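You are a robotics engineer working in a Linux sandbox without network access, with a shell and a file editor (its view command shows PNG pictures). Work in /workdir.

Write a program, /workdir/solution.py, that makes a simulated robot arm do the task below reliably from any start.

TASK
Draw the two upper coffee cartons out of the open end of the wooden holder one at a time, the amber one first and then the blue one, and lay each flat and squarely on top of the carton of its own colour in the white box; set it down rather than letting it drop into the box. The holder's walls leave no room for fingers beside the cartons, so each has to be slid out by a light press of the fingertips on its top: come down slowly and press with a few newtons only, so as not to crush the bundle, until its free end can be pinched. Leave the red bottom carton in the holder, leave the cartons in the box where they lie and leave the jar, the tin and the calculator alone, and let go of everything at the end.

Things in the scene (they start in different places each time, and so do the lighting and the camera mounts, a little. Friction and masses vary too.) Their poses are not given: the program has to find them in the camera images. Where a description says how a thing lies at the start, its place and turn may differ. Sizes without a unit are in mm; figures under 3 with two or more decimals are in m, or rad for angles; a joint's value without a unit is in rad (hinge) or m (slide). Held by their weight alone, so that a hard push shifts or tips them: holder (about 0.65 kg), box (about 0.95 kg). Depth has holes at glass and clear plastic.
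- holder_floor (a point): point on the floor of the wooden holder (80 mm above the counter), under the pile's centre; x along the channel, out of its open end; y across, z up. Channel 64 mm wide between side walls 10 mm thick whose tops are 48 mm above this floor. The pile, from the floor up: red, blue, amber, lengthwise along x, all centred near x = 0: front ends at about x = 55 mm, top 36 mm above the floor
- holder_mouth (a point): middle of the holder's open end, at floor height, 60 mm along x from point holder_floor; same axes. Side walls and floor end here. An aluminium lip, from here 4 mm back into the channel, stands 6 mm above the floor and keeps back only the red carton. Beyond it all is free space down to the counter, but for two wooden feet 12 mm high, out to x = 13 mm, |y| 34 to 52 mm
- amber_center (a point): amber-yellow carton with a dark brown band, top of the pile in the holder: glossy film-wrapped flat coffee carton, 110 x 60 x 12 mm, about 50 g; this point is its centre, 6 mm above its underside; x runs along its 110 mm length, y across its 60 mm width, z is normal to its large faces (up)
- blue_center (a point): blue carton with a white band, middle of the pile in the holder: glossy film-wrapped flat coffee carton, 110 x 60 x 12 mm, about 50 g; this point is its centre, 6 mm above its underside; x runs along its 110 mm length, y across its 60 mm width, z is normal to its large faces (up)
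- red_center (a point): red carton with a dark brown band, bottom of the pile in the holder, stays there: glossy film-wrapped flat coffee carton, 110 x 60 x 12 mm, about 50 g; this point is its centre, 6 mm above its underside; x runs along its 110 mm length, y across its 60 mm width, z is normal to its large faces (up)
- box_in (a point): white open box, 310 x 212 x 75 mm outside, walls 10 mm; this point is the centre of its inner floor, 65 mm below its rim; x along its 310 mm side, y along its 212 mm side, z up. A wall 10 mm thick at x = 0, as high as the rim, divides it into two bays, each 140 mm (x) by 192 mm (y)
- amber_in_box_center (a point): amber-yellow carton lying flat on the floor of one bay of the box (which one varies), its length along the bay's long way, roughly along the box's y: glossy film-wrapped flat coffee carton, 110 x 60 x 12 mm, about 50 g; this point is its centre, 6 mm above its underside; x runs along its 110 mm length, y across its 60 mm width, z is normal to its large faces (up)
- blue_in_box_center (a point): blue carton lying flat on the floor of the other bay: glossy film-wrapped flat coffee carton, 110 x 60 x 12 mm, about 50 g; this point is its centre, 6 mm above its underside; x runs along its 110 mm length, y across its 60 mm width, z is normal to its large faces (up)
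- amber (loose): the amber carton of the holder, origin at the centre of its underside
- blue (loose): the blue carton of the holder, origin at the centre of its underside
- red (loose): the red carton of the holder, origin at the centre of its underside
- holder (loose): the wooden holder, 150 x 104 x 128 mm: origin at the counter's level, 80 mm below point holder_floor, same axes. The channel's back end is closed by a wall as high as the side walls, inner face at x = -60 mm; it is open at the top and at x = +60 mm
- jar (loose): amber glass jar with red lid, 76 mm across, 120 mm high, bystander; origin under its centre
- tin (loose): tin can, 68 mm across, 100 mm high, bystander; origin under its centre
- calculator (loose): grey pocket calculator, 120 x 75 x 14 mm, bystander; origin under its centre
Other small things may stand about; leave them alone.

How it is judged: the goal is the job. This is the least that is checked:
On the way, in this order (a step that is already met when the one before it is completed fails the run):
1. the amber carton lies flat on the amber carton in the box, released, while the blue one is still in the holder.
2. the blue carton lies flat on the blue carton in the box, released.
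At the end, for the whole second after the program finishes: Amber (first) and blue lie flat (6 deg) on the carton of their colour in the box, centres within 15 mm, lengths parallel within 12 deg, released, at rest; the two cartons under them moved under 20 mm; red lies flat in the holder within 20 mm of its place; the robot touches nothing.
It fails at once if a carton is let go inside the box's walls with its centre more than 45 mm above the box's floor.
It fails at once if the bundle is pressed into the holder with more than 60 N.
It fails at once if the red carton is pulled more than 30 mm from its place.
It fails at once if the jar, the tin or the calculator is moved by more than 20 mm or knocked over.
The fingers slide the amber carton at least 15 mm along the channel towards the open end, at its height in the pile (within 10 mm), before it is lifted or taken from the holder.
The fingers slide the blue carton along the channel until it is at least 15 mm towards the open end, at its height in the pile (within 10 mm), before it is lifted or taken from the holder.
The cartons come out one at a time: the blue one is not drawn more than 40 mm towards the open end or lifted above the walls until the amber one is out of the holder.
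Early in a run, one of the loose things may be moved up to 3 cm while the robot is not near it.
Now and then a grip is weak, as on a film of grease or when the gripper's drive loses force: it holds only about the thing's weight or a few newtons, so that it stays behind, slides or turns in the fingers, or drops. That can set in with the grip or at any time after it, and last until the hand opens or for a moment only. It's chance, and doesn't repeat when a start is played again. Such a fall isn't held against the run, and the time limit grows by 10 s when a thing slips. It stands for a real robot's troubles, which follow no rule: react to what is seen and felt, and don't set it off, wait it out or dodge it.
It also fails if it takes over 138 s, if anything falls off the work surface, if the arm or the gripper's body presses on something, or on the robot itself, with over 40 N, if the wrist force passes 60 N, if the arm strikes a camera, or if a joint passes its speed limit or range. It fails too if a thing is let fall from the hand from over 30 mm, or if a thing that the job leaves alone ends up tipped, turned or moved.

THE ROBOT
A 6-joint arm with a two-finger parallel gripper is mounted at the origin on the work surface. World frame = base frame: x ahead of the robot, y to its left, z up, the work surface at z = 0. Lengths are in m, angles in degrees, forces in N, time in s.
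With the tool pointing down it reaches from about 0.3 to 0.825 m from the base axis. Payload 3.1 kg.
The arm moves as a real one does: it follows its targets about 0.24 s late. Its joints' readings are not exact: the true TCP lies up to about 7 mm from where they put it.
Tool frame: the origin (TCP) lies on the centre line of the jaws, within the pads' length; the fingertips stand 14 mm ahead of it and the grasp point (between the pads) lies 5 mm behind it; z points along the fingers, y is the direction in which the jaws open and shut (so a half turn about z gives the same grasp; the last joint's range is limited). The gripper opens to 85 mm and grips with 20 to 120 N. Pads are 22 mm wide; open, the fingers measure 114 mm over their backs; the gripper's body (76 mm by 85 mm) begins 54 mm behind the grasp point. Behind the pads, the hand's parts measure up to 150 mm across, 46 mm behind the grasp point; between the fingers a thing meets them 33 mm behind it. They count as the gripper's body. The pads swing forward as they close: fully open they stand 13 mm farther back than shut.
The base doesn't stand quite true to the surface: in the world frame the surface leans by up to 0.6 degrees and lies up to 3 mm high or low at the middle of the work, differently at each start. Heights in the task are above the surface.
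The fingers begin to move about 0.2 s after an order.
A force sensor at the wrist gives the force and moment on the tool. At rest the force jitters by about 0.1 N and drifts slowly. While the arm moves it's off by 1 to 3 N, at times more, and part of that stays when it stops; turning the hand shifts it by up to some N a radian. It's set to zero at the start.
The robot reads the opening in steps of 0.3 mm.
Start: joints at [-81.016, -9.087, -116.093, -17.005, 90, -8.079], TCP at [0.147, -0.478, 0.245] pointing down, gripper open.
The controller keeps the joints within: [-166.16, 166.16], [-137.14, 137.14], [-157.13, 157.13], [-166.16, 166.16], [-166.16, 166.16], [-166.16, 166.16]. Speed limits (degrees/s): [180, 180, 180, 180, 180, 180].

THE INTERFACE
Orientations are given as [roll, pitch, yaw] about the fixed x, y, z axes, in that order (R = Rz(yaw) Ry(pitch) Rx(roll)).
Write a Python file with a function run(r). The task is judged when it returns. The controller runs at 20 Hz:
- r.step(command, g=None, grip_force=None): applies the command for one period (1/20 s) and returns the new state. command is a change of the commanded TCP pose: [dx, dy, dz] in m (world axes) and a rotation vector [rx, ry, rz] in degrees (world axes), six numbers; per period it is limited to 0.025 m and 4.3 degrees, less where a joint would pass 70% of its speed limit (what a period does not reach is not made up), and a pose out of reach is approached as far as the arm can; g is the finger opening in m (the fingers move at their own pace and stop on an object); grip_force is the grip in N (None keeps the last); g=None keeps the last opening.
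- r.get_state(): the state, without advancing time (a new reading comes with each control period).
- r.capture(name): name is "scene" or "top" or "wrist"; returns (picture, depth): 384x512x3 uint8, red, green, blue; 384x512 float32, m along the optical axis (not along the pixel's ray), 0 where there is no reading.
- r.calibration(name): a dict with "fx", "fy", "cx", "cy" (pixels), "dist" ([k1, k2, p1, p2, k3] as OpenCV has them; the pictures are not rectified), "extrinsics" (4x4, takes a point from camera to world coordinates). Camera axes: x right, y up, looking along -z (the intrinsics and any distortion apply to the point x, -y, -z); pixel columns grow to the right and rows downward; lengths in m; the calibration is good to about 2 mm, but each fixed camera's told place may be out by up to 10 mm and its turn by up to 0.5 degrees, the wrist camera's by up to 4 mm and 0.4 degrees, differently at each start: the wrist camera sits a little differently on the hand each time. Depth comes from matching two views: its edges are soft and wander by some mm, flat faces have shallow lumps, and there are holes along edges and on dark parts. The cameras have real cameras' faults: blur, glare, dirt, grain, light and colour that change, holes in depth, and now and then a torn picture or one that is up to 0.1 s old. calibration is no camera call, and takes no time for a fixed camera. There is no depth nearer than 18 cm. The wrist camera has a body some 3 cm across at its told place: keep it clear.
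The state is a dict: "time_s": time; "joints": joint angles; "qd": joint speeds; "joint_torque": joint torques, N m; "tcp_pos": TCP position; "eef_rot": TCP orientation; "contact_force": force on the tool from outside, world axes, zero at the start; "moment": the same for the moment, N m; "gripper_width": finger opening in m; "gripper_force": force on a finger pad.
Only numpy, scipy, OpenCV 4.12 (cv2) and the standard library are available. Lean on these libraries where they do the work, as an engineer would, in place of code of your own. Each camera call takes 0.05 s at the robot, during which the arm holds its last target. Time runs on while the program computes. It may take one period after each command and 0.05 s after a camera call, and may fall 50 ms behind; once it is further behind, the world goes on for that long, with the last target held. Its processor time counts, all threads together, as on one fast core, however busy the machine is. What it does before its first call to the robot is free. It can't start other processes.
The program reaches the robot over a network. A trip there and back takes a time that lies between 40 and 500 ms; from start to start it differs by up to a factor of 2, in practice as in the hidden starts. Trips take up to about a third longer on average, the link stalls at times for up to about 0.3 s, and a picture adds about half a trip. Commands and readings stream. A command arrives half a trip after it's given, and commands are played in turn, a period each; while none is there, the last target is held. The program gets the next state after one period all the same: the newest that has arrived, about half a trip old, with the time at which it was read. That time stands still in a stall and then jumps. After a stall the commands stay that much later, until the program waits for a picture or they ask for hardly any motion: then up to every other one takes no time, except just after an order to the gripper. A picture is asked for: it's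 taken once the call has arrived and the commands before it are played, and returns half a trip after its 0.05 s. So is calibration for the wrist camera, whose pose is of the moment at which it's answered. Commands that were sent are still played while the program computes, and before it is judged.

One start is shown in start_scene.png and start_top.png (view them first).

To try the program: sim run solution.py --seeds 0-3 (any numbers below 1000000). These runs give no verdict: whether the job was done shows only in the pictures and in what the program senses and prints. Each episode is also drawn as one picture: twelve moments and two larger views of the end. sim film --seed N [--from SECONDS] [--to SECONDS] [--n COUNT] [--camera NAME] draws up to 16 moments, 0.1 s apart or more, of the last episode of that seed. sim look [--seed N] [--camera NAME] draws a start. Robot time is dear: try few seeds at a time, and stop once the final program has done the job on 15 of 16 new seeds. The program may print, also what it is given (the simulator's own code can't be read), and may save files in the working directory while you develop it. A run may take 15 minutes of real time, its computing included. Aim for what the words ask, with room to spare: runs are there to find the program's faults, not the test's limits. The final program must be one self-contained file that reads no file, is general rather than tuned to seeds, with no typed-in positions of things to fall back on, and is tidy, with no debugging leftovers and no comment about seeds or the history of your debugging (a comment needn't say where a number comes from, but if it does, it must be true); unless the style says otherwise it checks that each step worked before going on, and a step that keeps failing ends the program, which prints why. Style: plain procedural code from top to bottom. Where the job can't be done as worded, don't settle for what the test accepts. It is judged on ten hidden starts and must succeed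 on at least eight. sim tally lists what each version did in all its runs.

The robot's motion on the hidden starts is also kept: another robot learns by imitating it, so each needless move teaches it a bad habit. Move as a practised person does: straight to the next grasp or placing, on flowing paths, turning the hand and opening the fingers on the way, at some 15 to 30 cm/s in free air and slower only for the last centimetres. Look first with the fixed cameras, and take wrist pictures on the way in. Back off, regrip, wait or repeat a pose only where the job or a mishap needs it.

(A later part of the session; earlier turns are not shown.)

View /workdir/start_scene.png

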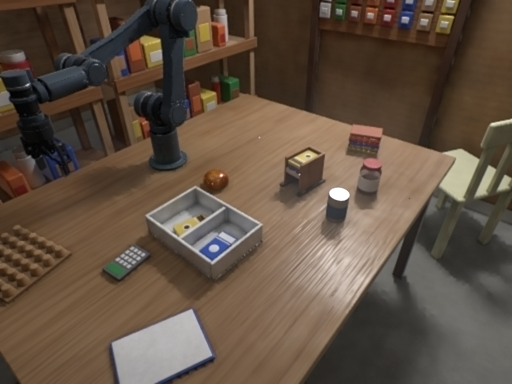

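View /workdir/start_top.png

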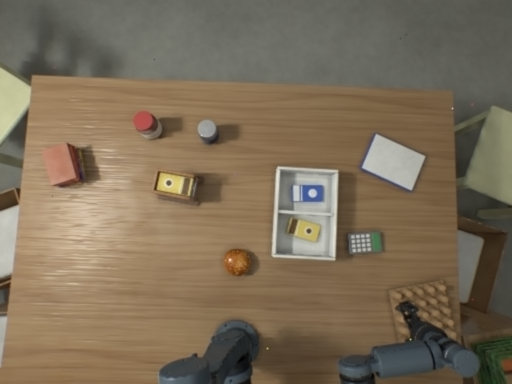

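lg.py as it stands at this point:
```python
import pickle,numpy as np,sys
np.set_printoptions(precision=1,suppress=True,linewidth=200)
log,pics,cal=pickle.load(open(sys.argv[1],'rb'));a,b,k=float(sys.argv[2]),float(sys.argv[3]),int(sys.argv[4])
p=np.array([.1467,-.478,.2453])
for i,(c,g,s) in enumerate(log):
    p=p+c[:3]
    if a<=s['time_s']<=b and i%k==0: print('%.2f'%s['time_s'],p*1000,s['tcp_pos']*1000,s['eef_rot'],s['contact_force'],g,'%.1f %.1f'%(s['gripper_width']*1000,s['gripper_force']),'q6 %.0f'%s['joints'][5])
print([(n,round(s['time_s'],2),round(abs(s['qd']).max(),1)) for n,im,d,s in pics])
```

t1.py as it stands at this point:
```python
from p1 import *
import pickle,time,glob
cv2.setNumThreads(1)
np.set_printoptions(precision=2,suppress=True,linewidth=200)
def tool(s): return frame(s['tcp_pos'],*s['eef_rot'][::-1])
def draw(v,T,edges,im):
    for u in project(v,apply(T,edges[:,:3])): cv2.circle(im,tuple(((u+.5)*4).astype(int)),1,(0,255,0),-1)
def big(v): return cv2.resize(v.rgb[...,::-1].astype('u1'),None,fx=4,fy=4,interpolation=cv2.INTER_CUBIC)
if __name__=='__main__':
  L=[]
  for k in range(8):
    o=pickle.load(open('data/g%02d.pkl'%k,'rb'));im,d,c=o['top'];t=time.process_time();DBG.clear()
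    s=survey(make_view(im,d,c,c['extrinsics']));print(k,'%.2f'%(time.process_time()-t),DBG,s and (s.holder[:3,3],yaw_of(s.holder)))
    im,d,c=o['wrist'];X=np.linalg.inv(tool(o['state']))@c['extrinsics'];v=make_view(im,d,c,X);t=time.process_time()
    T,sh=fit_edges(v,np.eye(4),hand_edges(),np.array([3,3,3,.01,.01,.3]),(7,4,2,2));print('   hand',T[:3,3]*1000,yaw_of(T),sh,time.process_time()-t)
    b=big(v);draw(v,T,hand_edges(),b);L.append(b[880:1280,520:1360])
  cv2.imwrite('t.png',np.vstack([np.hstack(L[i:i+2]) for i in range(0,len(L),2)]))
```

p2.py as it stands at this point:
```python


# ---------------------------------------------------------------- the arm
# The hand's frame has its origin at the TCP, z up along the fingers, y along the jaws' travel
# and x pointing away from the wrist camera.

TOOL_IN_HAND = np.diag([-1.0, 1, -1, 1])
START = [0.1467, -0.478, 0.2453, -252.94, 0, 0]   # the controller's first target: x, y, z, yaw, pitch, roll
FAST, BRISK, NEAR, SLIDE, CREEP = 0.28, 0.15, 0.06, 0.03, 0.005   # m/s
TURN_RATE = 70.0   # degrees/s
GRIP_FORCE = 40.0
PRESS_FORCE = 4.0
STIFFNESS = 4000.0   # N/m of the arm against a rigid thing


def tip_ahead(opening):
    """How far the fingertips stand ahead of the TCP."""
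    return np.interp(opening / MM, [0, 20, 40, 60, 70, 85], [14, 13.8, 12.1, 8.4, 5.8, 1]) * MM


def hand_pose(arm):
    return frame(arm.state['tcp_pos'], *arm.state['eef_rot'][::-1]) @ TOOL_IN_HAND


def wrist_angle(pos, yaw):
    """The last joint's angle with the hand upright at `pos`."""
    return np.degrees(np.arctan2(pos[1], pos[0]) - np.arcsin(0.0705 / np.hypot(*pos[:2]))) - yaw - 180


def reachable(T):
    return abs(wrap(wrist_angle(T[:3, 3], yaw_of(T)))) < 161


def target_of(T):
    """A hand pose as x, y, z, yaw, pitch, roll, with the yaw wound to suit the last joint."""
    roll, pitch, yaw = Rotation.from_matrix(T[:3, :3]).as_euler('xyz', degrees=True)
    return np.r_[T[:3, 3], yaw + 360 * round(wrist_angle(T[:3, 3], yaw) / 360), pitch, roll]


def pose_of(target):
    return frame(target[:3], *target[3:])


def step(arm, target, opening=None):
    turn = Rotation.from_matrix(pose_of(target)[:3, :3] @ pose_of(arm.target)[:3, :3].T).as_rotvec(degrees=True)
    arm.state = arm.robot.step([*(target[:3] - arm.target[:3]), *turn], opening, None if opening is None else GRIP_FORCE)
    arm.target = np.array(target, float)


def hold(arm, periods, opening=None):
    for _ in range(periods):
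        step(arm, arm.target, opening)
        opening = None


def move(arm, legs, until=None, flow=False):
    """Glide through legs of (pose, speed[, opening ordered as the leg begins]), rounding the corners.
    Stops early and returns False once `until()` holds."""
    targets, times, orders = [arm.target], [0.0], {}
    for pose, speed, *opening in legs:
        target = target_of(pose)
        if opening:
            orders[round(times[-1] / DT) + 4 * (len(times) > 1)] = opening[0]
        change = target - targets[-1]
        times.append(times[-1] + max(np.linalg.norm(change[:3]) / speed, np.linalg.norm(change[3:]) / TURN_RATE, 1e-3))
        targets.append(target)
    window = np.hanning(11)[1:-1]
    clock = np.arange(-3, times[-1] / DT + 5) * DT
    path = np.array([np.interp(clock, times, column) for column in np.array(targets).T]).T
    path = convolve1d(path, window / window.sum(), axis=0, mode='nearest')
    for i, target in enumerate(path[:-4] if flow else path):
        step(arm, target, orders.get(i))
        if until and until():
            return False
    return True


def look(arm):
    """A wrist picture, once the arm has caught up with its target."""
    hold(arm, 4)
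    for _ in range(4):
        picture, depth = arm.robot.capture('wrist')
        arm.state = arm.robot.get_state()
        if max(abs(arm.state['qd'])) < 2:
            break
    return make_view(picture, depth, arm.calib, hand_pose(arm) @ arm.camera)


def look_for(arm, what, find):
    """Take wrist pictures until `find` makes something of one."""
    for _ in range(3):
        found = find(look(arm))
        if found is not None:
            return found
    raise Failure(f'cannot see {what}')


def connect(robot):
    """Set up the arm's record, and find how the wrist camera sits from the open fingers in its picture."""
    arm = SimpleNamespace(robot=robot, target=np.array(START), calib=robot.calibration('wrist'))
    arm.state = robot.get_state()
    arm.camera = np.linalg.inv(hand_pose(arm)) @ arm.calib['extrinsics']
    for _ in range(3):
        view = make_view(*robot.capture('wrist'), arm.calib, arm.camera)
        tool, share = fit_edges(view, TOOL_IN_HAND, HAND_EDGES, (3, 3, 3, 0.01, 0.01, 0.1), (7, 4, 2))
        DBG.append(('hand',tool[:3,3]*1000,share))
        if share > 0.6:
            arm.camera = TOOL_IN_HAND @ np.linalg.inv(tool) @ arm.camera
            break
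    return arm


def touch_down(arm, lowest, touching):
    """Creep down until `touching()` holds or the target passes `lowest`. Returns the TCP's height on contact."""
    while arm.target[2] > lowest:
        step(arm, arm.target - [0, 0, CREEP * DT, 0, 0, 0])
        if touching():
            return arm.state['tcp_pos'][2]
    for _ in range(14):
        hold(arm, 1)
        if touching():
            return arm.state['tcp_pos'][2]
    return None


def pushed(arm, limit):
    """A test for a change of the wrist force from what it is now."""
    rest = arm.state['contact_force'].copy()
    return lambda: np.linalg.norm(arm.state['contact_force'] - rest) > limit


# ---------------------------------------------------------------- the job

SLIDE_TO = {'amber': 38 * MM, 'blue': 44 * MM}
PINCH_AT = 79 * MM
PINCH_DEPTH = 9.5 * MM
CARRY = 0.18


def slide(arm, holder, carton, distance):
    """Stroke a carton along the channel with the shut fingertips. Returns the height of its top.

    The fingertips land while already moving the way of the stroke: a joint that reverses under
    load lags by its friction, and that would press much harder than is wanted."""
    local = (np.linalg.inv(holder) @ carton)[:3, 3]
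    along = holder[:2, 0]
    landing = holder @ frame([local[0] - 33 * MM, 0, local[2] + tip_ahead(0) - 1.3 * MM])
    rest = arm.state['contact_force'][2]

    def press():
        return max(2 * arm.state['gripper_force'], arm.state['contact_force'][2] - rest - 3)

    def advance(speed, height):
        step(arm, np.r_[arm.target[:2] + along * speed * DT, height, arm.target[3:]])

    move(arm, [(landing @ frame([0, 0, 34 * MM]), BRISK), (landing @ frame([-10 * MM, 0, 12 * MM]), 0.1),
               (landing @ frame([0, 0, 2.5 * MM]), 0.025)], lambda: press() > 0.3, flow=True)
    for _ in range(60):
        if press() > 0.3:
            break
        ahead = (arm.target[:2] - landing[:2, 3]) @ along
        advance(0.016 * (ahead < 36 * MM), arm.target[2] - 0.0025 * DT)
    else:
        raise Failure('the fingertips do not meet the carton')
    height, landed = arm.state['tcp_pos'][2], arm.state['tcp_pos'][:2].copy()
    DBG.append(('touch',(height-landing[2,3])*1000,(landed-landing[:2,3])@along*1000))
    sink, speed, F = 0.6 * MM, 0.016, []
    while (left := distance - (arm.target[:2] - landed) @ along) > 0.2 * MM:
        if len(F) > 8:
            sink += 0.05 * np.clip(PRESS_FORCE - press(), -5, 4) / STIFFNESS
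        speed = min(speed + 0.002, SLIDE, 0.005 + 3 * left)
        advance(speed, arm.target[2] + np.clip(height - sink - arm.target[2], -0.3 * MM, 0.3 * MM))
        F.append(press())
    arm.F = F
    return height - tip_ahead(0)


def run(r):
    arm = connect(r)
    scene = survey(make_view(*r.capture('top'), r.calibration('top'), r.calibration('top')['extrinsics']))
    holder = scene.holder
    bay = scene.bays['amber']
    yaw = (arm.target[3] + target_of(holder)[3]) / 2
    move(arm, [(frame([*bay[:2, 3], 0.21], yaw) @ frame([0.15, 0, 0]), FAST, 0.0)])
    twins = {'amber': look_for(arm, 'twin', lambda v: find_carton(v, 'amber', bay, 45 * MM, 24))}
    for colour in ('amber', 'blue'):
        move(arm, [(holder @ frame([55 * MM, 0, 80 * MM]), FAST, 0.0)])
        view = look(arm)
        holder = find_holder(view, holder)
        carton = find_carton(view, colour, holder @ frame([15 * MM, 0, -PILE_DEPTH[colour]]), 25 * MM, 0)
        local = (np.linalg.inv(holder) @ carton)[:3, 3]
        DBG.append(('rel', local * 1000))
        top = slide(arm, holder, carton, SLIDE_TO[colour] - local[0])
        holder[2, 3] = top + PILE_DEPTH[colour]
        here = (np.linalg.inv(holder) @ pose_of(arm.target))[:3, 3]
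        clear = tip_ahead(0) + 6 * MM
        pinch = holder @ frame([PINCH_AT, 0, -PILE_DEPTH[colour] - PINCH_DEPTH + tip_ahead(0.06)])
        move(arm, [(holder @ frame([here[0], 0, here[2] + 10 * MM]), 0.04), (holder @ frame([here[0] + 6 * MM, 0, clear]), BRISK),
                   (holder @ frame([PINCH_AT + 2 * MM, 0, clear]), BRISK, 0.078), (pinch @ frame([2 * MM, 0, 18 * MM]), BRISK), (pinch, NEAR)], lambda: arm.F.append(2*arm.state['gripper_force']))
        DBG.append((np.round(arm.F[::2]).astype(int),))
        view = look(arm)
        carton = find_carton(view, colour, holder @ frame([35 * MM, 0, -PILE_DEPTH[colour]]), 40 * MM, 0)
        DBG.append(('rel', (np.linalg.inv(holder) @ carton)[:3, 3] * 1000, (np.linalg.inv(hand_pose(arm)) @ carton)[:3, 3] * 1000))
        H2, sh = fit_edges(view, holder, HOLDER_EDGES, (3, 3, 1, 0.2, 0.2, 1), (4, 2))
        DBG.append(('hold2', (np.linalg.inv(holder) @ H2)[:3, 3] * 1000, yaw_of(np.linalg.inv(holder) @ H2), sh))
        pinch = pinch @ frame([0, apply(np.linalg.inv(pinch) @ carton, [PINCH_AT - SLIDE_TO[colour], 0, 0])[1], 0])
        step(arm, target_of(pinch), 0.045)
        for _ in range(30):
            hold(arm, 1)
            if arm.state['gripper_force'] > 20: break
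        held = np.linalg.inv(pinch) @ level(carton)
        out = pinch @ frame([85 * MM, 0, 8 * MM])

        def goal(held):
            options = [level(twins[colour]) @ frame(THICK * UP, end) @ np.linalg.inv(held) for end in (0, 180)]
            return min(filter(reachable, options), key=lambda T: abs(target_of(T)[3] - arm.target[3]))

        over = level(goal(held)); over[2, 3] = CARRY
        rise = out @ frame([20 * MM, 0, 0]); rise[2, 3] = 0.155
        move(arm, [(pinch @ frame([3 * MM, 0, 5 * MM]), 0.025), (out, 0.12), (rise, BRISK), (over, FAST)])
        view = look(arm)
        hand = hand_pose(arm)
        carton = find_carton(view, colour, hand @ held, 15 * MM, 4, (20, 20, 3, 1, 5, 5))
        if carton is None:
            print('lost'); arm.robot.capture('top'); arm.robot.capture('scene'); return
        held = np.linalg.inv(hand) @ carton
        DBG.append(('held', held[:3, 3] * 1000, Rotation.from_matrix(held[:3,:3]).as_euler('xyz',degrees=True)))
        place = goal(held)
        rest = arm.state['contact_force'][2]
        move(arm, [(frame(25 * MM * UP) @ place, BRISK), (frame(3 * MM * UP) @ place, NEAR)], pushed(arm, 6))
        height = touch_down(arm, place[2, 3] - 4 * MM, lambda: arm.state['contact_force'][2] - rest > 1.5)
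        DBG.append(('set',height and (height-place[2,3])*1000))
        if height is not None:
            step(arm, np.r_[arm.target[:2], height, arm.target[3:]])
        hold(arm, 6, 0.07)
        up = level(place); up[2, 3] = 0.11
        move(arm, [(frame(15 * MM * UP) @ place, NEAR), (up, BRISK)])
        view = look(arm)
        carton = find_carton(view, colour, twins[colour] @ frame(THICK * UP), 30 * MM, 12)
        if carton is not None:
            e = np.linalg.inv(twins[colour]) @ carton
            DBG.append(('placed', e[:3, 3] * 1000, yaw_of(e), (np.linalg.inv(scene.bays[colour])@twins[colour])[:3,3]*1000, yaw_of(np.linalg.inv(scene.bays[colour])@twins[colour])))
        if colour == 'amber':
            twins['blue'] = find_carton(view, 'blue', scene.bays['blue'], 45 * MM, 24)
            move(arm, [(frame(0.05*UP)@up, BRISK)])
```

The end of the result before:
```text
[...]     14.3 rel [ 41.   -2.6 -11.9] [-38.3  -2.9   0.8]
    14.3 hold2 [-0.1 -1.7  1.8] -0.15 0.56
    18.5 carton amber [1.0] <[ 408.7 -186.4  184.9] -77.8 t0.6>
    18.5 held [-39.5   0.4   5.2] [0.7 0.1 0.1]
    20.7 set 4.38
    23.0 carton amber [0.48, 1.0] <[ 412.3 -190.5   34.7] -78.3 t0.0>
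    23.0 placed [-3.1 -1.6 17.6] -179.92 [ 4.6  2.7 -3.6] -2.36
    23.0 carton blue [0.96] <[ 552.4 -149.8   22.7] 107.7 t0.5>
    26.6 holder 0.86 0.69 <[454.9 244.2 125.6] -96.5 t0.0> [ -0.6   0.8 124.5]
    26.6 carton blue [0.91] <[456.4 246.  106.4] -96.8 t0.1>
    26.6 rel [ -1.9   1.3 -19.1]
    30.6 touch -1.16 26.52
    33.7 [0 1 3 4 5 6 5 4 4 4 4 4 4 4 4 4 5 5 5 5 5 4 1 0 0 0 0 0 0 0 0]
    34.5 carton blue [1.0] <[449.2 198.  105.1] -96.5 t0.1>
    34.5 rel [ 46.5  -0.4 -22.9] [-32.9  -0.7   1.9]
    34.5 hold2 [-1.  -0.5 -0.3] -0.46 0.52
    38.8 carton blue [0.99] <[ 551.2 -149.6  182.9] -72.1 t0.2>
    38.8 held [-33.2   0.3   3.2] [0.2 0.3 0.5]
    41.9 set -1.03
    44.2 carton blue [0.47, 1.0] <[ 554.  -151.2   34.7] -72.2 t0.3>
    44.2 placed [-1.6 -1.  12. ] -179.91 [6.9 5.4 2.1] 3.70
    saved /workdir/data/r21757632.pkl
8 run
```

```bash
cd /workdir; python3 lg.py data/r21757139.pkl 13.9 23 2; cat > t4.py <<'E'
from t1 import *
exec(open('p2.py').read())
for f in sorted(glob.glob('data/r2175*.pkl')+glob.glob('data/r21749*.pkl')):
    log,pics,cal=pickle.load(open(f,'rb'))
    F=np.array([s['contact_force'] for c,g,s in log]);T=np.array([s['time_s'] for c,g,s in log])
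    base=np.median(F[T>7],0);D=np.linalg.norm(F-base,axis=1)
    from scipy.signal import find_peaks
    print(f,[(round(T[i],1),list(map(int,(F[i]-base).round()))) for i in find_peaks(D*(T>7),height=7.5,distance=15)[0]])
E
python3 t4.py | sed 's/np.float64//g'
```

View /workdir/pics/film_22_6.png

```text
13.92 [583.5  75.5 113.6] [585.2  74.6 114. ] [180.    0.   92.2] [-2.3 -4.   0.1] 0.045 78.1 0.0 q6 -92
14.00 [583.5  75.5 113.6] [585.1  75.  113.9] [180.    0.   92.2] [-2.6 -3.6 -0.3] 0.045 78.1 0.0 q6 -92
14.12 [583.5  75.5 113.6] [585.   75.4 113.7] [180.    0.   92.2] [-2.3 -3.8  0.2] 0.045 78.1 0.0 q6 -92
14.22 [583.5  75.5 113.6] [585.   75.5 113.7] [180.    0.   92.3] [-2.3 -3.8  0.2] 0.045 78.1 0.0 q6 -92
14.32 [583.5  75.5 113.6] [585.   75.6 113.7] [180.   -0.   92.3] [-2.4 -3.6  0.1] 0.045 78.1 0.0 q6 -92
14.43 [583.5  75.5 113.6] [584.7  75.6 113.3] [-180.    -0.    92.3] [-2.6 -3.7  0.3] 0.045 78.1 0.0 q6 -92
14.51 [583.5  75.5 113.6] [584.   75.6 112.6] [-179.9   -0.    92.3] [-2.3 -3.7  0.2] 0.045 74.5 0.0 q6 -92
14.61 [583.5  75.5 113.6] [583.5  75.6 112.1] [-179.8   -0.    92.3] [-2.1 -3.9  0.1] 0.045 60.6 0.0 q6 -92
14.72 [583.5  75.5 113.7] [583.8  75.7 112.5] [-179.9   -0.1   92.3] [-2.1 -3.8  1.4] 0.045 59.0 45.0 q6 -92
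14.81 [583.6  75.3 114. ] [583.8  75.7 112.4] [-179.9   -0.    92.3] [-1.7 -4.2  2.4] 0.045 59.0 45.2 q6 -92
14.91 [583.6  74.6 115.1] [583.7  75.7 112.4] [-179.9   -0.    92.3] [-1.1 -3.8  3.2] 0.045 59.0 45.3 q6 -92
15.03 [583.7  72.6 116.7] [583.4  75.7 112.5] [-179.9   -0.1   92.3] [-1.7 -3.8  1.9] 0.045 59.0 45.1 q6 -92
15.13 [583.9  67.3 118.2] [583.3  75.7 112.5] [-179.9   -0.1   92.3] [-1.7 -3.6  0.6] 0.045 59.0 45.0 q6 -92
15.20 [584.2  58.1 119.1] [583.2  75.7 112.6] [-179.9   -0.1   92.3] [-1.8 -3.6  0.1] 0.045 59.0 45.0 q6 -92
15.33 [584.7  46.5 119.6] [583.1  75.7 112.7] [-179.9   -0.    92.3] [-2.3 -3.9 -0.6] 0.045 59.0 44.9 q6 -92
15.43 [585.1  34.5 120. ] [583.2  75.7 113.4] [-180.    -0.    92.3] [-2.  -3.5 -0.6] 0.045 59.0 44.9 q6 -92
15.51 [585.6  22.5 120.5] [583.4  75.7 114.3] [179.9  -0.   92.3] [-2.1 -4.  -0.5] 0.045 59.0 44.9 q6 -92
15.62 [586.1  10.6 121. ] [582.7  75.6 115.2] [-180.    -0.    92.4] [-2.2 -3.6 -0.8] 0.045 59.0 44.9 q6 -92
15.72 [586.5  -0.9 122.9] [582.4  74.6 116.4] [-179.9   -0.2   92.7] [-2.4 -2.5 -0.6] 0.045 59.0 44.9 q6 -92
15.82 [586.9 -11.  128.8] [583.2  66.2 117.6] [-180.    -0.1   92.6] [-1.7 -4.4 -0.6] 0.045 59.0 44.9 q6 -93
15.93 [586.8 -20.1 138.7] [584.3  53.4 118.9] [180.   -0.1  92.4] [-3.  -4.  -0.6] 0.045 59.0 44.9 q6 -94
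15.98 [583.6 -31.5 148.9] [584.7  47.5 119.4] [180.   -0.1  92.3] [-1.7 -3.3 -0.5] 0.045 59.0 44.9 q6 -95
16.13 [574.8 -48.5 155.4] [585.7  29.3 120.4] [180.   -0.   92.3] [-2.9 -3.9  0.7] 0.045 59.0 44.9 q6 -96
16.23 [561.3 -70.2 158.7] [585.8  17.3 120.7] [-180.    -0.    92.2] [-2.1 -4.4  0.1] 0.045 59.0 44.9 q6 -97
16.33 [546.2 -93.6 161. ] [585.    6.  121.3] [-179.8   -0.    92.2] [-2.2 -4.5 -2. ] 0.045 59.0 44.9 q6 -99
16.43 [ 531.1 -117.1  163.2] [584.6  -3.5 124.5] [-179.7   -0.1   92.2] [-1.4 -3.2 -2. ] 0.045 59.0 44.9 q6 -99
16.51 [ 515.9 -140.5  165.3] [585.4 -12.  131.6] [-179.8   -0.    92.2] [-2.3 -2.6 -0.5] 0.045 59.0 44.9 q6 -100
16.62 [ 500.8 -164.   167.5] [583.6 -25.3 142.5] [-180.    -0.    92.3] [-1.7 -5.1 -1.3] 0.045 59.0 44.9 q6 -102
16.72 [ 485.6 -187.4  169.7] [580.9 -39.6 152.8] [179.6   0.1  92.4] [-0.4 -4.4  0.8] 0.045 59.0 44.9 q6 -103
16.83 [ 470.5 -210.9  171.9] [570.  -61.9 160.2] [179.5   0.1  92.6] [-1.3 -2.5 -0.3] 0.045 59.0 44.9 q6 -106
16.93 [ 455.3 -234.3  174.1] [557.2 -83.6 163.8] [179.5   0.2  92.7] [-1.7 -4.   1.2] 0.045 59.0 44.9 q6 -108
17.02 [ 440.3 -257.6  176.2] [ 545.7 -102.3  166.3] [179.5   0.2  92.9] [-4.5 -6.1 -0.6] 0.045 59.0 44.9 q6 -111
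17.05 [ 426.8 -278.5  178.2] [ 541.  -109.6  167.1] [179.5   0.2  92.9] [-3.4 -5.7 -1. ] 0.045 59.0 44.9 q6 -112
17.23 [ 418.  -292.1  179.5] [ 514.4 -151.4  171.5] [179.5   0.2  93.3] [-2.3 -3.8 -0.6] 0.045 59.0 44.9 q6 -117
17.32 [ 414.7 -297.3  179.9] [ 500.7 -172.8  173.5] [179.5   0.3  93.5] [-3.9 -3.2 -2. ] 0.045 59.0 44.9 q6 -120
17.42 [ 414.2 -298.   180. ] [ 487.1 -194.1  175.5] [179.5   0.3  93.6] [-3.3 -2.8 -1.3] 0.045 59.0 44.9 q6 -123
17.48 [ 414.2 -298.   180. ] [ 477.9 -209.   176.7] [179.5   0.3  93.3] [-0.3 -3.4 -1.1] 0.045 59.0 44.9 q6 -125
17.62 [ 414.2 -298.   180. ] [ 462.6 -230.9  178.6] [179.8   0.6  93.8] [-2.2 -3.5 -1.7] 0.045 59.0 44.9 q6 -128
18.42 [ 414.2 -298.   179.2] [ 414.5 -298.2  180.9] [180.    0.1  94.6] [-2.1 -3.8 -0.3] 0.045 59.0 44.9 q6 -138
18.52 [ 414.2 -298.   174.6] [ 414.4 -298.1  180.7] [180.    0.1  94.6] [-2.2 -3.7 -0.4] 0.045 59.0 44.9 q6 -138
18.61 [ 414.2 -298.   164.2] [ 414.4 -298.   180.6] [180.    0.1  94.6] [-2.1 -3.8 -0.4] 0.045 59.0 44.9 q6 -138
18.71 [ 414.2 -297.9  150. ] [ 414.4 -298.   180.6] [180.    0.1  94.6] [-2.  -3.9 -0.3] 0.045 59.0 44.9 q6 -138
18.81 [ 414.1 -297.9  135. ] [ 414.4 -298.   180.5] [180.    0.1  94.6] [-2.2 -3.9 -0.4] 0.045 59.0 44.9 q6 -138
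18.90 [ 414.1 -297.9  120. ] [ 414.3 -297.9  180.4] [180.    0.   94.6] [-2.2 -3.9 -0.4] 0.045 59.0 44.9 q6 -138
18.99 [ 414.1 -297.9  105. ] [ 413.8 -297.5  179.6] [-180.    -0.    94.6] [-2.2 -3.9  0.2] 0.045 59.0 44.9 q6 -138
19.12 [ 414.  -297.9   90. ] [ 414.1 -297.7  174.9] [180.    0.   94.6] [-2.3 -4.6  0.9] 0.045 59.0 44.9 q6 -138
19.20 [ 414.  -297.9   75.2] [ 414.  -297.7  168. ] [-180.     0.    94.6] [-3.5 -3.6 -0.4] 0.045 59.0 44.9 q6 -138
19.31 [ 414.  -297.9   61.8] [ 414.2 -297.9  156.9] [180.    0.   94.6] [-2.6 -3.1 -0.6] 0.045 59.0 44.9 q6 -138
19.39 [ 414.  -297.9   51.6] [ 414.3 -297.8  146.4] [180.   -0.   94.6] [-2.2 -4.1 -0.2] 0.045 59.0 44.9 q6 -138
19.49 [ 413.9 -297.9   44.4] [ 414.4 -297.8  132.6] [180.   -0.1  94.6] [-2.1 -3.1 -0.2] 0.045 59.0 44.9 q6 -138
19.61 [ 413.9 -297.9   38.7] [ 414.5 -297.8  115.7] [180.   -0.1  94.6] [-1.9 -4.5  0.9] 0.045 59.0 44.9 q6 -138
19.70 [ 413.9 -297.9   34.4] [ 414.4 -297.9  102.2] [180.   -0.1  94.6] [-1.9 -3.   0.9] 0.045 59.0 44.9 q6 -138
19.81 [ 413.9 -297.9   32.4] [ 414.2 -298.    86.2] [180.   -0.1  94.6] [-1.1 -3.7 -1.2] 0.045 59.0 44.9 q6 -138
19.91 [ 413.9 -297.9   32. ] [ 414.  -298.    72.5] [180.   -0.1  94.6] [-2.  -3.5 -1.9] 0.045 59.0 44.9 q6 -138
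20.02 [ 413.9 -297.9   31.7] [ 413.8 -297.9   60. ] [180.   -0.1  94.6] [-1.9 -3.7  0.5] 0.045 59.0 44.9 q6 -138
20.11 [ 413.9 -297.9   31.2] [ 413.8 -297.7   51.6] [179.9  -0.1  94.6] [-2.5 -4.  -0.7] 0.045 59.0 44.9 q6 -138
20.15 [ 413.9 -297.9   30.7] [ 413.8 -297.7   48.4] [179.9  -0.1  94.6] [-2.  -3.3  0.1] 0.045 59.0 44.9 q6 -138
20.15 [ 413.9 -297.9   30.2] [ 413.8 -297.7   48.4] [179.9  -0.1  94.6] [-2.  -3.3  0.1] 0.045 59.0 44.9 q6 -138
20.40 [ 413.9 -297.9   29.7] [ 413.9 -297.8   35.7] [179.9  -0.   94.6] [-2.4 -3.5 -0.5] 0.045 59.0 44.9 q6 -138
20.51 [ 413.9 -297.9   29.2] [ 414.  -297.9   33.7] [179.9  -0.   94.6] [-2.4 -3.6 -0.4] 0.045 59.0 44.9 q6 -138
20.62 [ 413.9 -297.9   28.7] [ 414.  -297.9   32.8] [179.8   0.   94.6] [-2.5 -4.  -0.4] 0.045 59.0 44.9 q6 -138
20.71 [ 413.9 -297.9   28.2] [ 414.  -297.9   32.3] [179.8   0.   94.6] [-2.4 -3.8  0.1] 0.045 59.0 44.9 q6 -138
20.82 [ 413.9 -297.9   27.7] [ 414.1 -298.    31.9] [179.8   0.   94.6] [-2.7 -3.8  1.2] 0.045 59.0 45.1 q6 -138
20.89 [ 413.9 -297.9   31.9] [ 414.3 -298.2   31.9] [179.8   0.1  94.6] [-3.3 -3.   4. ] 0.07 59.0 45.4 q6 -138
20.98 [ 413.9 -297.9   31.9] [ 414.5 -298.4   31.9] [179.7   0.1  94.6] [-3.7 -2.5  6.8] 0.07 59.0 45.7 q6 -138
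21.11 [ 413.9 -297.9   31.9] [ 414.8 -298.7   31.9] [179.7   0.2  94.6] [-3.8 -2.6 10. ] 0.07 59.0 46.0 q6 -138
21.21 [ 413.9 -297.9   32. ] [ 415.1 -299.    31.8] [179.6   0.3  94.6] [-4.1 -2.1 11.9] 0.07 59.0 46.3 q6 -138
21.31 [ 413.9 -297.9   32.9] [ 415.4 -299.2   31.8] [179.6   0.3  94.6] [-4.1 -1.8 14.4] 0.07 59.0 46.5 q6 -138
21.38 [ 413.9 -297.9   36. ] [ 415.6 -299.4   31.8] [179.5   0.4  94.6] [-4.1 -1.6 16.3] 0.07 59.0 46.7 q6 -138
21.51 [ 413.9 -297.9   42.4] [ 415.7 -299.6   31.8] [179.5   0.4  94.6] [-4.2 -1.8 17.4] 0.07 59.0 46.9 q6 -138
21.61 [ 413.9 -297.9   52.9] [ 415.7 -299.6   31.9] [179.5   0.4  94.6] [-3.9 -2.2 16.8] 0.07 59.0 46.8 q6 -138
21.71 [ 413.9 -297.9   66.5] [ 414.6 -297.8   29.8] [179.7   0.   94.6] [-2.1 -3.   0.3] 0.07 68.2 0.0 q6 -138
21.81 [ 413.9 -297.9   81.3] [ 413.9 -297.2   28.9] [179.9  -0.2  94.6] [-1.9 -3.7 -0.2] 0.07 69.9 0.0 q6 -138
21.92 [ 413.9 -297.9   95.3] [ 413.9 -297.2   29.8] [179.9  -0.2  94.6] [-2.1 -3.3  0.2] 0.07 69.9 0.0 q6 -138
22.01 [ 413.9 -297.9  105.1] [ 414.  -297.3   31. ] [179.8  -0.1  94.6] [-2.2 -3.5 -0.1] 0.07 69.9 0.0 q6 -138
22.11 [ 413.9 -297.9  109.3] [ 413.9 -297.2   33.1] [179.8  -0.1  94.6] [-2.5 -3.9 -0.7] 0.07 69.9 0.0 q6 -138
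22.21 [ 413.9 -297.9  110. ] [ 413.6 -296.9   36.9] [179.9  -0.2  94.6] [-2.2 -3.7  0.2] 0.07 69.9 0.0 q6 -138
22.32 [ 413.9 -297.9  110. ] [ 412.7 -296.1   43.8] [180.   -0.3  94.6] [-3.4 -4.  -0.4] 0.07 69.9 0.0 q6 -138
22.42 [ 413.9 -297.9  110. ] [ 411.9 -295.3   52.9] [-179.9   -0.4   94.6] [-1.8 -3.6 -1.6] 0.07 69.9 0.0 q6 -138
[('wrist', 0.84, np.float64(0.2)), ('top', 1.63, np.float64(0.1)), ('wrist', 4.17, np.float64(1.6)), ('wrist', 7.33, np.float64(0.6)), ('wrist', 13.87, np.float64(0.5)), ('wrist', 18.28, np.float64(1.4)), ('wrist', 23.12, np.float64(1.3)), ('wrist', 26.76, np.float64(0.4)), ('wrist', 33.85, np.float64(0.2)), ('wrist', 38.08, np.float64(0.6)), ('wrist', 44.21, np.float64(0.2))]
data/r21749460.pkl [((41.3), [-2, 1, 11])]
data/r21749569.pkl [((20.7), [-1, 0, 15]), ((41.8), [0, -1, 10])]
data/r21749753.pkl [((21.1), [-4, 2, 20])]
data/r21750307.pkl [((19.4), [-1, 0, 11]), ((39.6), [-1, 0, 9])]
data/r21756073.pkl [((19.7), [-2, 1, 11]), ((39.0), [-2, 2, 11])]
data/r21756739.pkl [((20.5), [-2, 0, 13]), ((23.9), [-3, -10, 1]), ((41.5), [-4, 0, 18])]
data/r21757139.pkl [((11.0), [0, 3, 9]), ((11.9), [0, 2, 7]), ((21.5), [-2, 2, 18])]
data/r21757632.pkl [((21.2), [-4, 1, 16]), ((42.3), [-3, 1, 11])]
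```

```text
The path /workdir/pics/film_22_6.png does not exist. Please provide a valid path.
```

```bash
cd /workdir; ls pics | tail -8; python3 lg.py data/r21756739.pkl 23.3 24.5 2; python3 - <<'E'
s=open('p2.py').read()
a=s.index('def slide(');b=s.index('def run(')
s=s[:a]+'''def stroke(arm, spot, distance):
    """Stroke a carton with the shut fingertips from about `spot` on its top, `distance` along spot's x.
    Returns the height of its top.

    The fingertips land while already moving the way of the stroke: a joint that reverses under
    load lags by its friction, and that would press much harder than is wanted."""
    spot = spot @ frame(tip_ahead(0) * UP)
    along = spot[:2, 0]
    rest = arm.state['contact_force'][2]

    def press():
        return max(2 * arm.state['gripper_force'], arm.state['contact_force'][2] - rest - 3)

    move(arm, [(spot @ frame([-22 * MM, 0, 36 * MM]), BRISK), (spot @ frame([-35 * MM, 0, 14 * MM]), 0.1),
               (spot @ frame([-33 * MM, 0, 6.5 * MM]), NEAR), (spot @ frame([-18 * MM, 0, 4.5 * MM]), 0.035)],
         lambda: press() > 3, flow=True)
    slid, speed, sink, height, F = 0.0, 0.02, 0.6 * MM, None, []
    for _ in range(200):
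        before = arm.state['tcp_pos'][:2]
        ahead = (arm.target[:2] - spot[:2, 3]) @ along - slid
        if press() > 0.4:
            if height is None: DBG.append(('touch',(arm.state['tcp_pos'][2]-spot[2,3])*1000,(before-spot[:2,3])@along*1000))
            height = arm.state['tcp_pos'][2]
            left = distance - slid - (arm.target[:2] - before) @ along
            if left < 0.2 * MM:
                arm.F = F
                return height - tip_ahead(0)
            speed = min(speed + 0.002, SLIDE, 0.005 + 3 * left)
            sink += 0.05 * np.clip(PRESS_FORCE - press(), -5, 1) / STIFFNESS
            rise = np.clip(height - sink - arm.target[2], -0.1 * MM, 0.3 * MM)
        else:
            speed, rise = 0.015 * (ahead < 18 * MM), -0.003 * DT
        if arm.target[2] < spot[2, 3] - 7 * MM:
            break
        step(arm, arm.target + np.r_[along * speed * DT, rise, 0, 0, 0])
        slid += (press() > 0.4) * (arm.state['tcp_pos'][:2] - before) @ along
        if height: F.append(press())
    raise Failure('the fingertips do not get a hold on the carton')


'''+s[b:]
s=s.replace("top = slide(arm, holder, carton, SLIDE_TO[colour] - local[0])","""z = carton[2, 3] - 2.3 * MM if colour == 'amber' else top - THICK
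        top = stroke(arm, holder @ frame([local[0] - 12 * MM, 0, z - holder[2, 3]]), SLIDE_TO[colour] - local[0] - 1.5 * MM)""")
s=s.replace("0.03, 0.005   #","0.03, 0.003   #")
s=s.replace("""        place = goal(held)
""","""        pts = point_cloud(view, 2); q = apply(np.linalg.inv(scene.box), pts)
        fl = pts[(abs(q[:, 0]) < .13) & (abs(q[:, 0]) > .02) & (abs(q[:, 1]) < .085) & (abs(pts[:, 2] - twins[colour][2, 3] + THICK) < .009)]
        other = 'blue' if colour == 'amber' else 'amber'
        oc = find_carton(view, other, scene.bays[other] @ frame(THICK * UP * (other == 'amber')), 45 * MM, 24)
        DBG.append(('zz', (np.median(fl[:, 2]) + THICK - twins[colour][2, 3]) * 1000, oc is not None and (oc[2, 3] - THICK * (other == 'amber') - twins[colour][2, 3]) * 1000))
        place = frame((3 * MM if colour == 'amber' else 0) * UP) @ goal(held)
""")
s=s.replace("(height-place[2,3])*1000))","(height-goal(held)[2,3])*1000))")
open('p2.py','w').write(s)
E
cat p1.py p2.py harness.py > dev.py; sim run dev.py --seeds 8-15 | grep -v -E " hand|box|bays|drawn|ends|carton|holder"
```

```text
film_26_0.png
film_26_1.png
film_26_2.png
film_26_3.png
film_26_4.png
film_26_5.png
film_26_6.png
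film_26_7.png
23.33 [582.8 -91.4 163.4] [ 586.8 -109.4  137.2] [180.    0.   76.3] [-0.6 -2.6 -0.8] 0.0 69.9 0.0 q6 -94
23.44 [578.2 -68.6 167.8] [ 587.1 -109.5  148. ] [179.9   0.   76.3] [ 0.7 -3.5 -0.8] 0.0 69.9 0.0 q6 -94
23.51 [572.8 -41.9 173. ] [ 587.  -109.5  152.6] [179.9   0.   76.3] [-0.5 -2.2 -0.1] 0.0 69.9 0.0 q6 -94
23.64 [567.3 -14.9 178.1] [ 586.5 -109.3  157.3] [180.    0.   76.3] [-0.7 -3.4 -0.9] 0.0 69.9 0.0 q6 -94
23.74 [561.8  12.1 183.3] [ 585.8 -109.1  158.9] [-180.     0.    76.2] [-0.8 -3.3 -1.7] 0.0 63.1 0.0 q6 -94
23.84 [556.4  39.  188.5] [ 585.8 -107.6  163.2] [179.8   0.   75.1] [ 0.5 -3.1 -2.2] 0.0 48.3 0.0 q6 -92
23.94 [550.9  66.  193.7] [584.1 -97.2 167.9] [179.6   0.2  73.6] [-1.  -3.6 -0.5] 0.0 33.0 0.0 q6 -90
24.04 [545.6  92.1 198.7] [580.8 -77.  171.8] [179.6   0.1  71.7] [-0.4 -4.2  0.7] 0.0 18.0 0.0 q6 -86
24.14 [541.4 112.8 202.7] [576.7 -53.4 176.6] [179.5   0.1  69.5] [ 0.8 -5.1 -1.6] 0.0 3.0 0.0 q6 -82
24.24 [539.2 123.6 204.7] [572.2 -27.7 181.7] [179.5   0.1  67. ] [-1.2 -1.3 -0.6] 0.0 0.0 0.0 q6 -77
24.32 [538.7 126.4 205.3] [568.6  -7.9 185.5] [179.5   0.   65.1] [-0.6 -1.6 -1.2] 0.0 0.0 0.0 q6 -73
24.44 [538.6 126.5 205.3] [562.3  25.6 192. ] [179.5  -0.   61.8] [ 0.8 -1.1 -2.8] 0.0 0.0 0.0 q6 -66
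[('wrist', 0.78, np.float64(0.4)), ('top', 1.32, np.float64(0.1)), ('wrist', 4.58, np.float64(1.2)), ('wrist', 6.69, np.float64(1.2)), ('wrist', 12.84, np.float64(0.2)), ('wrist', 16.65, np.float64(2.7)), ('wrist', 17.24, np.float64(0.1)), ('wrist', 22.33, np.float64(0.5)), ('wrist', 25.18, np.float64(1.4)), ('wrist', 33.68, np.float64(0.4)), ('wrist', 37.19, np.float64(4.5)), ('wrist', 37.88, np.float64(0.3)), ('wrist', 43.34, np.float64(0.8))]
seed 8: ran (50.56 s, 0.18 s of it while the program computed)
  peaks (forces smoothed over 0.04 s; joint_speed as a share of its limit): {'wrist_N': 39.0, 'joint_speed': 0.34}
  printed:
    7.7 rel [ -0.3   0.2 -10.9]
    12.2 touch -1.29 11.35
    15.2 [1 2 3 5 6 7 7 7 7 3 3 4 4 4 5 5 5 5 5 5 6 6 6 5 3 1 0 0 0 0]
    16.1 rel [ 37.1  -4.4 -11.6] [-42.7  -4.7   1. ]
    16.1 hold2 [ 0.2 -2.6  0.3] -0.42 0.66
    20.0 held [-40.4   0.8   2.3] [ 0.4 -3.9 -0.5]
    20.0 zz 3.85 3.46
    23.3 set 3.37
    25.6 placed [-0.5 -1.2 17.3] 179.60 [ 6.1 -4.9 -6.1] -3.32
    28.8 rel [ -0.7   0.8 -21. ]
    30.5 touch 22.70 -31.10
    37.9 [10 25 27 32 35  0  0  0  0  0  0  0  0  0  0  0  0  0  0  0  0  0  0  0  0  0  0  0  0  0  0  0  0  0  0  0  0  1  2  4  6  7  8  8  8  8  9 12 10 10  9  9  9  9  9  8  8  8  7  7  7  6  6  6  5  4
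      1  0  0  0  0  0  0  0]
    38.7 rel [ 44.1   1.6 -23.2] [-35.1   1.5   1.6]
    38.7 hold2 [-0.5  0.9  0.5] -1.51 0.47
    42.8 held [-33.6   1.5   3. ] [ 0.1 -0.7 -1.9]
    42.8 zz -1.46 0.01
    46.6 set -1.38
    49.0 placed [-0.2 -1.3 11.2] 179.87 [ 5.1  0.5 -2.9] -2.36
    WEAK 11 [(17.4, 26, 59), (17.5, 26, 59), (17.5, 26, 59), (17.5, 26, 59), (17.6, 26, 59), (17.6, 26, 59), (17.6, 26, 59), (17.7, 26, 59), (17.8, 26, 59), (17.9, 26, 59), (17.9, 26, 59)]
    saved /workdir/data/r21780015.pkl
seed 9: ran (8.21 s, 0.11 s of it while the program computed)
  peaks (forces smoothed over 0.04 s; joint_speed as a share of its limit): {'wrist_N': 2.56, 'joint_speed': 0.2}
  printed:
    Traceback (most recent call last):
      File "/workdir/dev.py", line 619, in run
        try: _run(spy)
             ~~~~^^^^^
      File "/workdir/dev.py", line 530, in run
      File "/workdir/dev.py", line 438, in look_for
        raise Failure(f'cannot see {what}')
    program.Failure: cannot see twin
    
    saved /workdir/data/r21772847.pkl
seed 10: ran (44.44 s, 0.17 s of it while the program computed)
  peaks (forces smoothed over 0.04 s; joint_speed as a share of its limit): {'wrist_N': 8.31, 'joint_speed': 0.35}
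  printed:
    6.2 rel [  0.8   0.7 -10.8]
    9.8 touch 0.73 0.99
    12.5 [0 2 2 3 5 5 5 5 5 5 5 5 5 5 5 5 5 5 3 0 0 0 0 0 0 0 0 0]
    13.2 rel [ 36.7  -0.7 -11.3] [-42.6  -0.9   1.5]
    13.2 hold2 [ 0.6 -1.   0.4] -0.29 0.64
    17.0 held [-41.5   0.8   3.3] [ 0.  -0.  -0.4]
    17.0 zz 4.79 4.80
    20.0 set 3.78
    22.1 placed [-0.9 -0.2 17. ] -179.91 [ 1.3 -6.4 -8.1] 6.03
    25.2 rel [ -0.2   0.9 -21.2]
    29.2 touch 0.13 4.52
    32.1 [1 2 3 4 6 6 6 5 5 5 5 5 5 5 5 5 5 5 5 5 4 0 0 0 0 0 0 0 0 0]
    32.9 rel [ 40.5  -0.7 -23.5] [-38.7  -0.9   1.3]
    32.9 hold2 [-1.5 -1.5 -1. ] 0.48 0.66
    37.1 held [-36.8   0.1   2.6] [-1.  -0.4  0.6]
    37.1 zz -5.04 -6.10
    40.8 set -1.56
    42.9 placed [-0.5 -0.8 12.4] -179.72 [ 4.1 -2.9 -0.7] 3.02
    saved /workdir/data/r21778313.pkl
seed 11: ran (48.38 s, 0.21 s of it while the program computed)
  peaks (forces smoothed over 0.04 s; joint_speed as a share of its limit): {'wrist_N': 9.35, 'joint_speed': 0.37}
  printed:
    7.2 rel [  0.7   0.2 -11.4]
    10.8 touch 1.11 -1.16
    13.5 [1 1 3 4 5 6 6 5 5 5 5 5 5 5 5 5 5 5 4 0 0 0 0 0 0 0 0]
    14.4 rel [ 38.1   1.  -11.1] [-41.    0.8   1.8]
    14.4 hold2 [2.  0.1 0. ] -0.57 0.49
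    19.2 held [-41.4   0.8   3.2] [ 1.2 -0.2 -0.7]
    19.2 zz 1.39 2.00
    22.6 set 3.18
    24.9 placed [-1.3 -0.9 16.6] 179.82 [ 7.4 -7.9  0.5] 0.21
    28.7 rel [  1.    1.1 -21.3]
    32.7 touch 0.04 5.42
    35.6 [1 2 3 5 6 7 6 6 5 5 5 5 5 5 5 5 5 5 5 5 4 0 0 0 0 0 0 0 0]
    36.5 rel [ 44.7   0.4 -23.7] [-34.3   0.1   1.1]
    36.5 hold2 [ 1.1 -0.5 -0.3] 0.67 0.64
    41.2 held [-34.6   0.1   2.8] [ 0.4 -0.5  0.3]
    41.2 zz 1.05 3.08
    44.5 set 0.26
    46.8 placed [-1.2 -1.2 14.7] -179.86 [-0.5 -8.6  3.1] 2.36
    saved /workdir/data/r21779209.pkl
seed 12: ran (45.16 s, 0.08 s of it while the program computed)
  peaks (forces smoothed over 0.04 s; joint_speed as a share of its limit): {'wrist_N': 7.62, 'joint_speed': 0.24}
  printed:
    7.0 rel [ -1.1  -0.6 -11.6]
    10.3 touch 1.54 -3.15
    13.1 [1 1 2 4 4 5 5 6 6 6 6 6 6 6 5 5 5 5 4 1 0 0 0 0 0 0 0 0]
    13.8 rel [ 36.6   0.4 -11.4] [-43.5  -0.4   1.3]
    13.8 hold2 [1.6 1.4 0.1] -0.71 0.63
    17.7 held [-42.3   0.9   3.1] [ 0.4 -0.  -0.7]
    17.7 zz 0.04 0.84
    21.4 set 1.79
    23.6 placed [-0.2 -0.3 15. ] -179.96 [ 6.5  3.6 -3.1] 4.47
    26.7 rel [  1.3   0.1 -21.9]
    30.5 touch 0.04 4.13
    33.5 [1 1 2 3 5 5 5 5 5 5 5 5 5 5 5 5 5 5 5 5 3 3 0 0 0 0 0 0 0 0]
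    34.2 rel [ 39.1  -0.1 -24.5] [-40.8  -0.7  -0. ]
    34.2 hold2 [-1.8  0.6 -0.8] 0.20 0.44
    37.9 held [-39.    0.5   2.4] [ 0.4 -0.5 -0.1]
    37.9 zz -2.89 -2.20
    41.6 set -1.28
    43.7 placed [ 0.2 -0.6 12. ] 179.97 [ 3.4  0.7 -0.5] 4.28
    saved /workdir/data/r21780677.pkl
seed 13: ran (48.95 s, 0.05 s of it while the program computed)
  peaks (forces smoothed over 0.04 s; joint_speed as a share of its limit): {'wrist_N': 11.87, 'joint_speed': 0.23}
  printed:
    7.1 rel [ -0.5   0.4 -10.1]
    9.3 touch 1.08 -21.71
    13.4 [0 0 0 0 0 0 0 0 0 0 0 0 0 1 1 2 3 5 6 6 5 6 6 6 6 6 6 6 6 6 6 5 3 0 0 0 0 0 0 0 0]
    14.2 rel [ 39.3  -2.5 -11.2] [-38.1  -1.7   1.6]
    14.2 hold2 [ 2.9 -2.1 -0.9] -0.74 0.42
    18.8 held [-40.5   0.8   6.7] [ 0.7  0.5 -0.6]
    18.8 zz -0.27 -2.56
    22.4 set 2.55
    24.8 placed [-2.2 -0.2 17.5] 178.46 [ 3.  11.7 -6. ] 3.47
    28.8 rel [  1.5   0.2 -21.6]
    32.6 touch 0.11 4.76
    35.5 [1 2 3 4 5 6 5 6 6 6 6 6 6 6 6 6 6 6 6 5 4 0 0 0 0 0 0 0 0]
    36.3 rel [ 41.4  -3.1 -23.7] [-37.8  -3.3   1.1]
    36.3 hold2 [-0.5 -1.5 -0.7] -1.27 0.21
    40.9 held [-37.    0.4   5.6] [ 0.4 -0.5 -0. ]
    40.9 zz -3.28 -2.96
    45.2 set -2.68
    47.5 placed [-0.2 -0.5  8.8] 179.91 [11.1 10.2 -2.7] 2.99
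    saved /workdir/data/r21786919.pkl
seed 14: ran (43.02 s, 0.11 s of it while the program computed)
  peaks (forces smoothed over 0.04 s; joint_speed as a share of its limit): {'wrist_N': 10.88, 'joint_speed': 0.24}
  printed:
    6.4 rel [  0.9   0.1 -10.3]
    10.3 touch -0.21 5.98
    13.0 [ 2  3  5  7  7  7  7  7  7  7  9 10 10 10  9  9  8  8  7  7  5  0  0  0  0  0  0]
    13.7 rel [ 33.9  -4.6 -11. ] [-46.   -4.7   1.6]
    13.7 hold2 [-1.2 -1.5 -0.1] -0.87 0.66
    17.5 held [-43.    0.6   7.4] [ 0.6 -0.2 -0.4]
    17.5 zz 0.01 0.74
    20.1 set 5.23
    22.3 placed [-0.4 -0.6 15.9] 179.89 [-2.6 -1.4 -3.6] 4.19
    25.3 rel [ -0.1  -0.4 -21.9]
    29.2 touch 0.04 4.66
    32.2 [ 2  3  5  7  8  7  7  7  7  7  7  9 10  9  9  8  8  7  7  7  7  7  7  0  0  0  0  0  0  0]
    32.9 rel [ 35.7  -3.8 -23.4] [-43.8  -3.9   1.2]
    32.9 hold2 [-1.2 -0.8 -0.2] -0.66 0.50
    36.7 held [-41.1   0.2   6.4] [ 0.3 -1.  -0.1]
    36.7 zz -2.10 -0.10
    39.4 set 2.04
    41.5 placed [ 0.4 -0.2 12.4] -179.67 [-10.5   1.5  -0.8] 3.63
    saved /workdir/data/r21786887.pkl
seed 15: ran (46.88 s, 0.06 s of it while the program computed)
  peaks (forces smoothed over 0.04 s; joint_speed as a share of its limit): {'wrist_N': 7.71, 'joint_speed': 0.24}
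  printed:
    6.4 rel [  0.1  -0.1 -11.4]
    10.6 touch -0.52 6.95
    13.2 [1 1 2 4 5 6 7 6 5 4 4 4 4 5 5 5 5 5 5 2 0 0 0 0 0 0]
    13.9 rel [ 38.4  -1.4 -11.8] [-40.5  -1.5   0.7]
    13.9 hold2 [ 2.  -0.6  0.3] -0.58 0.66
    18.3 held [-41.8   0.3   4.4] [ 0.7  0.3 -0. ]
    18.3 zz 1.92 1.21
    21.5 set 3.32
    23.8 placed [-0.3  3.2 16.8] 179.78 [14.1  0.7 -6.5] -12.97
    27.5 rel [ -0.2   0.3 -22.5]
    31.3 touch 0.21 3.35
    34.4 [1 1 2 4 6 6 5 4 5 6 6 5 5 5 5 5 5 5 5 5 3 0 0 0 0 0 0 0 0 0 0]
    35.1 rel [ 44.1   0.5 -23.1] [-35.1   0.3   1.8]
    35.1 hold2 [1.8 0.2 0.8] 0.45 0.40
    39.7 held [-35.3   0.4   2.6] [-0.1 -0.3  0.1]
    39.7 zz -0.28 1.25
    43.2 set -0.43
    45.4 placed [-0.9 -0.  13.7] 179.97 [ 6.   3.9 -3.5] -0.76
    saved /workdir/data/r21788247.pkl
8 run
```

```bash
cd /workdir; cat > pv.py <<'E'
import pickle,numpy as np,sys,cv2
log,pics,cal=pickle.load(open(sys.argv[1],'rb'))
idx=[int(i) for i in sys.argv[2:]] or range(len(pics))
L=[]
for i in idx:
    n,im,d,s=pics[i];x=im[...,::-1].copy();cv2.putText(x,'%d %s %.1f'%(i,n,s['time_s']),(5,20),0,.7,(0,255,0),2);L.append(x)
k=min(4,len(L))
while len(L)%k:L.append(L[0]*0)
cv2.imwrite('d.png',np.vstack([np.hstack(L[i:i+k]) for i in range(0,len(L),k)]))
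E
python3 pv.py data/r21772847.pkl 0 1 2 3; cat > t5.py <<'E'
from t1 import *
log,pics,cal=pickle.load(open('data/r21772847.pkl','rb'))
n,im,d,s=pics[1];S=survey(make_view(im,d,cal['top'],cal['top']['extrinsics']));print(DBG,S.bays)
X=np.linalg.inv(tool(pics[0][3]))@cal['wrist']['extrinsics']
for n,im,d,s in pics[2:]:
    v=make_view(im,d,cal['wrist'],tool(s)@X);find_carton(v,'amber',S.bays['amber'],.045,24);print(DBG[-1],match_carton(v,'amber',S.bays['amber'],.045,range(0,360,4)))
E
python3 t5.py
```

View /workdir/d.png

```text
[('box', 0.92), ('bays', array([-0.21,  0.3 ], dtype=float32)), ('ends', 1, array([-11.8,  -5.8]))] {'amber': array([[-0.1 , -0.99,  0.  ,  0.7 ],
       [ 0.99, -0.1 ,  0.  , -0.1 ],
       [ 0.  ,  0.  ,  1.  ,  0.02],
       [ 0.  ,  0.  ,  0.  ,  1.  ]]), 'blue': array([[-0.1 , -0.99,  0.  ,  0.55],
       [ 0.99, -0.1 ,  0.  , -0.11],
       [ 0.  ,  0.  ,  1.  ,  0.02],
       [ 0.  ,  0.  ,  0.  ,  1.  ]])}
('carton', 'amber', [], None) (0.21333198249340057, array([[-0.17, -0.98,  0.  ,  0.69],
       [ 0.98, -0.17,  0.  , -0.09],
       [ 0.  ,  0.  ,  1.  ,  0.02],
       [ 0.  ,  0.  ,  0.  ,  1.  ]]))
('carton', 'amber', [], None) (0.20277681946754456, array([[-0.17, -0.98,  0.  ,  0.69],
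       [ 0.98, -0.17,  0.  , -0.09],
       [ 0.  ,  0.  ,  1.  ,  0.02],
       [ 0.  ,  0.  ,  0.  ,  1.  ]]))
('carton', 'amber', [], None) (0.20608089864253998, array([[-0.17, -0.98,  0.  ,  0.69],
       [ 0.98, -0.17,  0.  , -0.09],
       [ 0.  ,  0.  ,  1.  ,  0.02],
       [ 0.  ,  0.  ,  0.  ,  1.  ]]))
```

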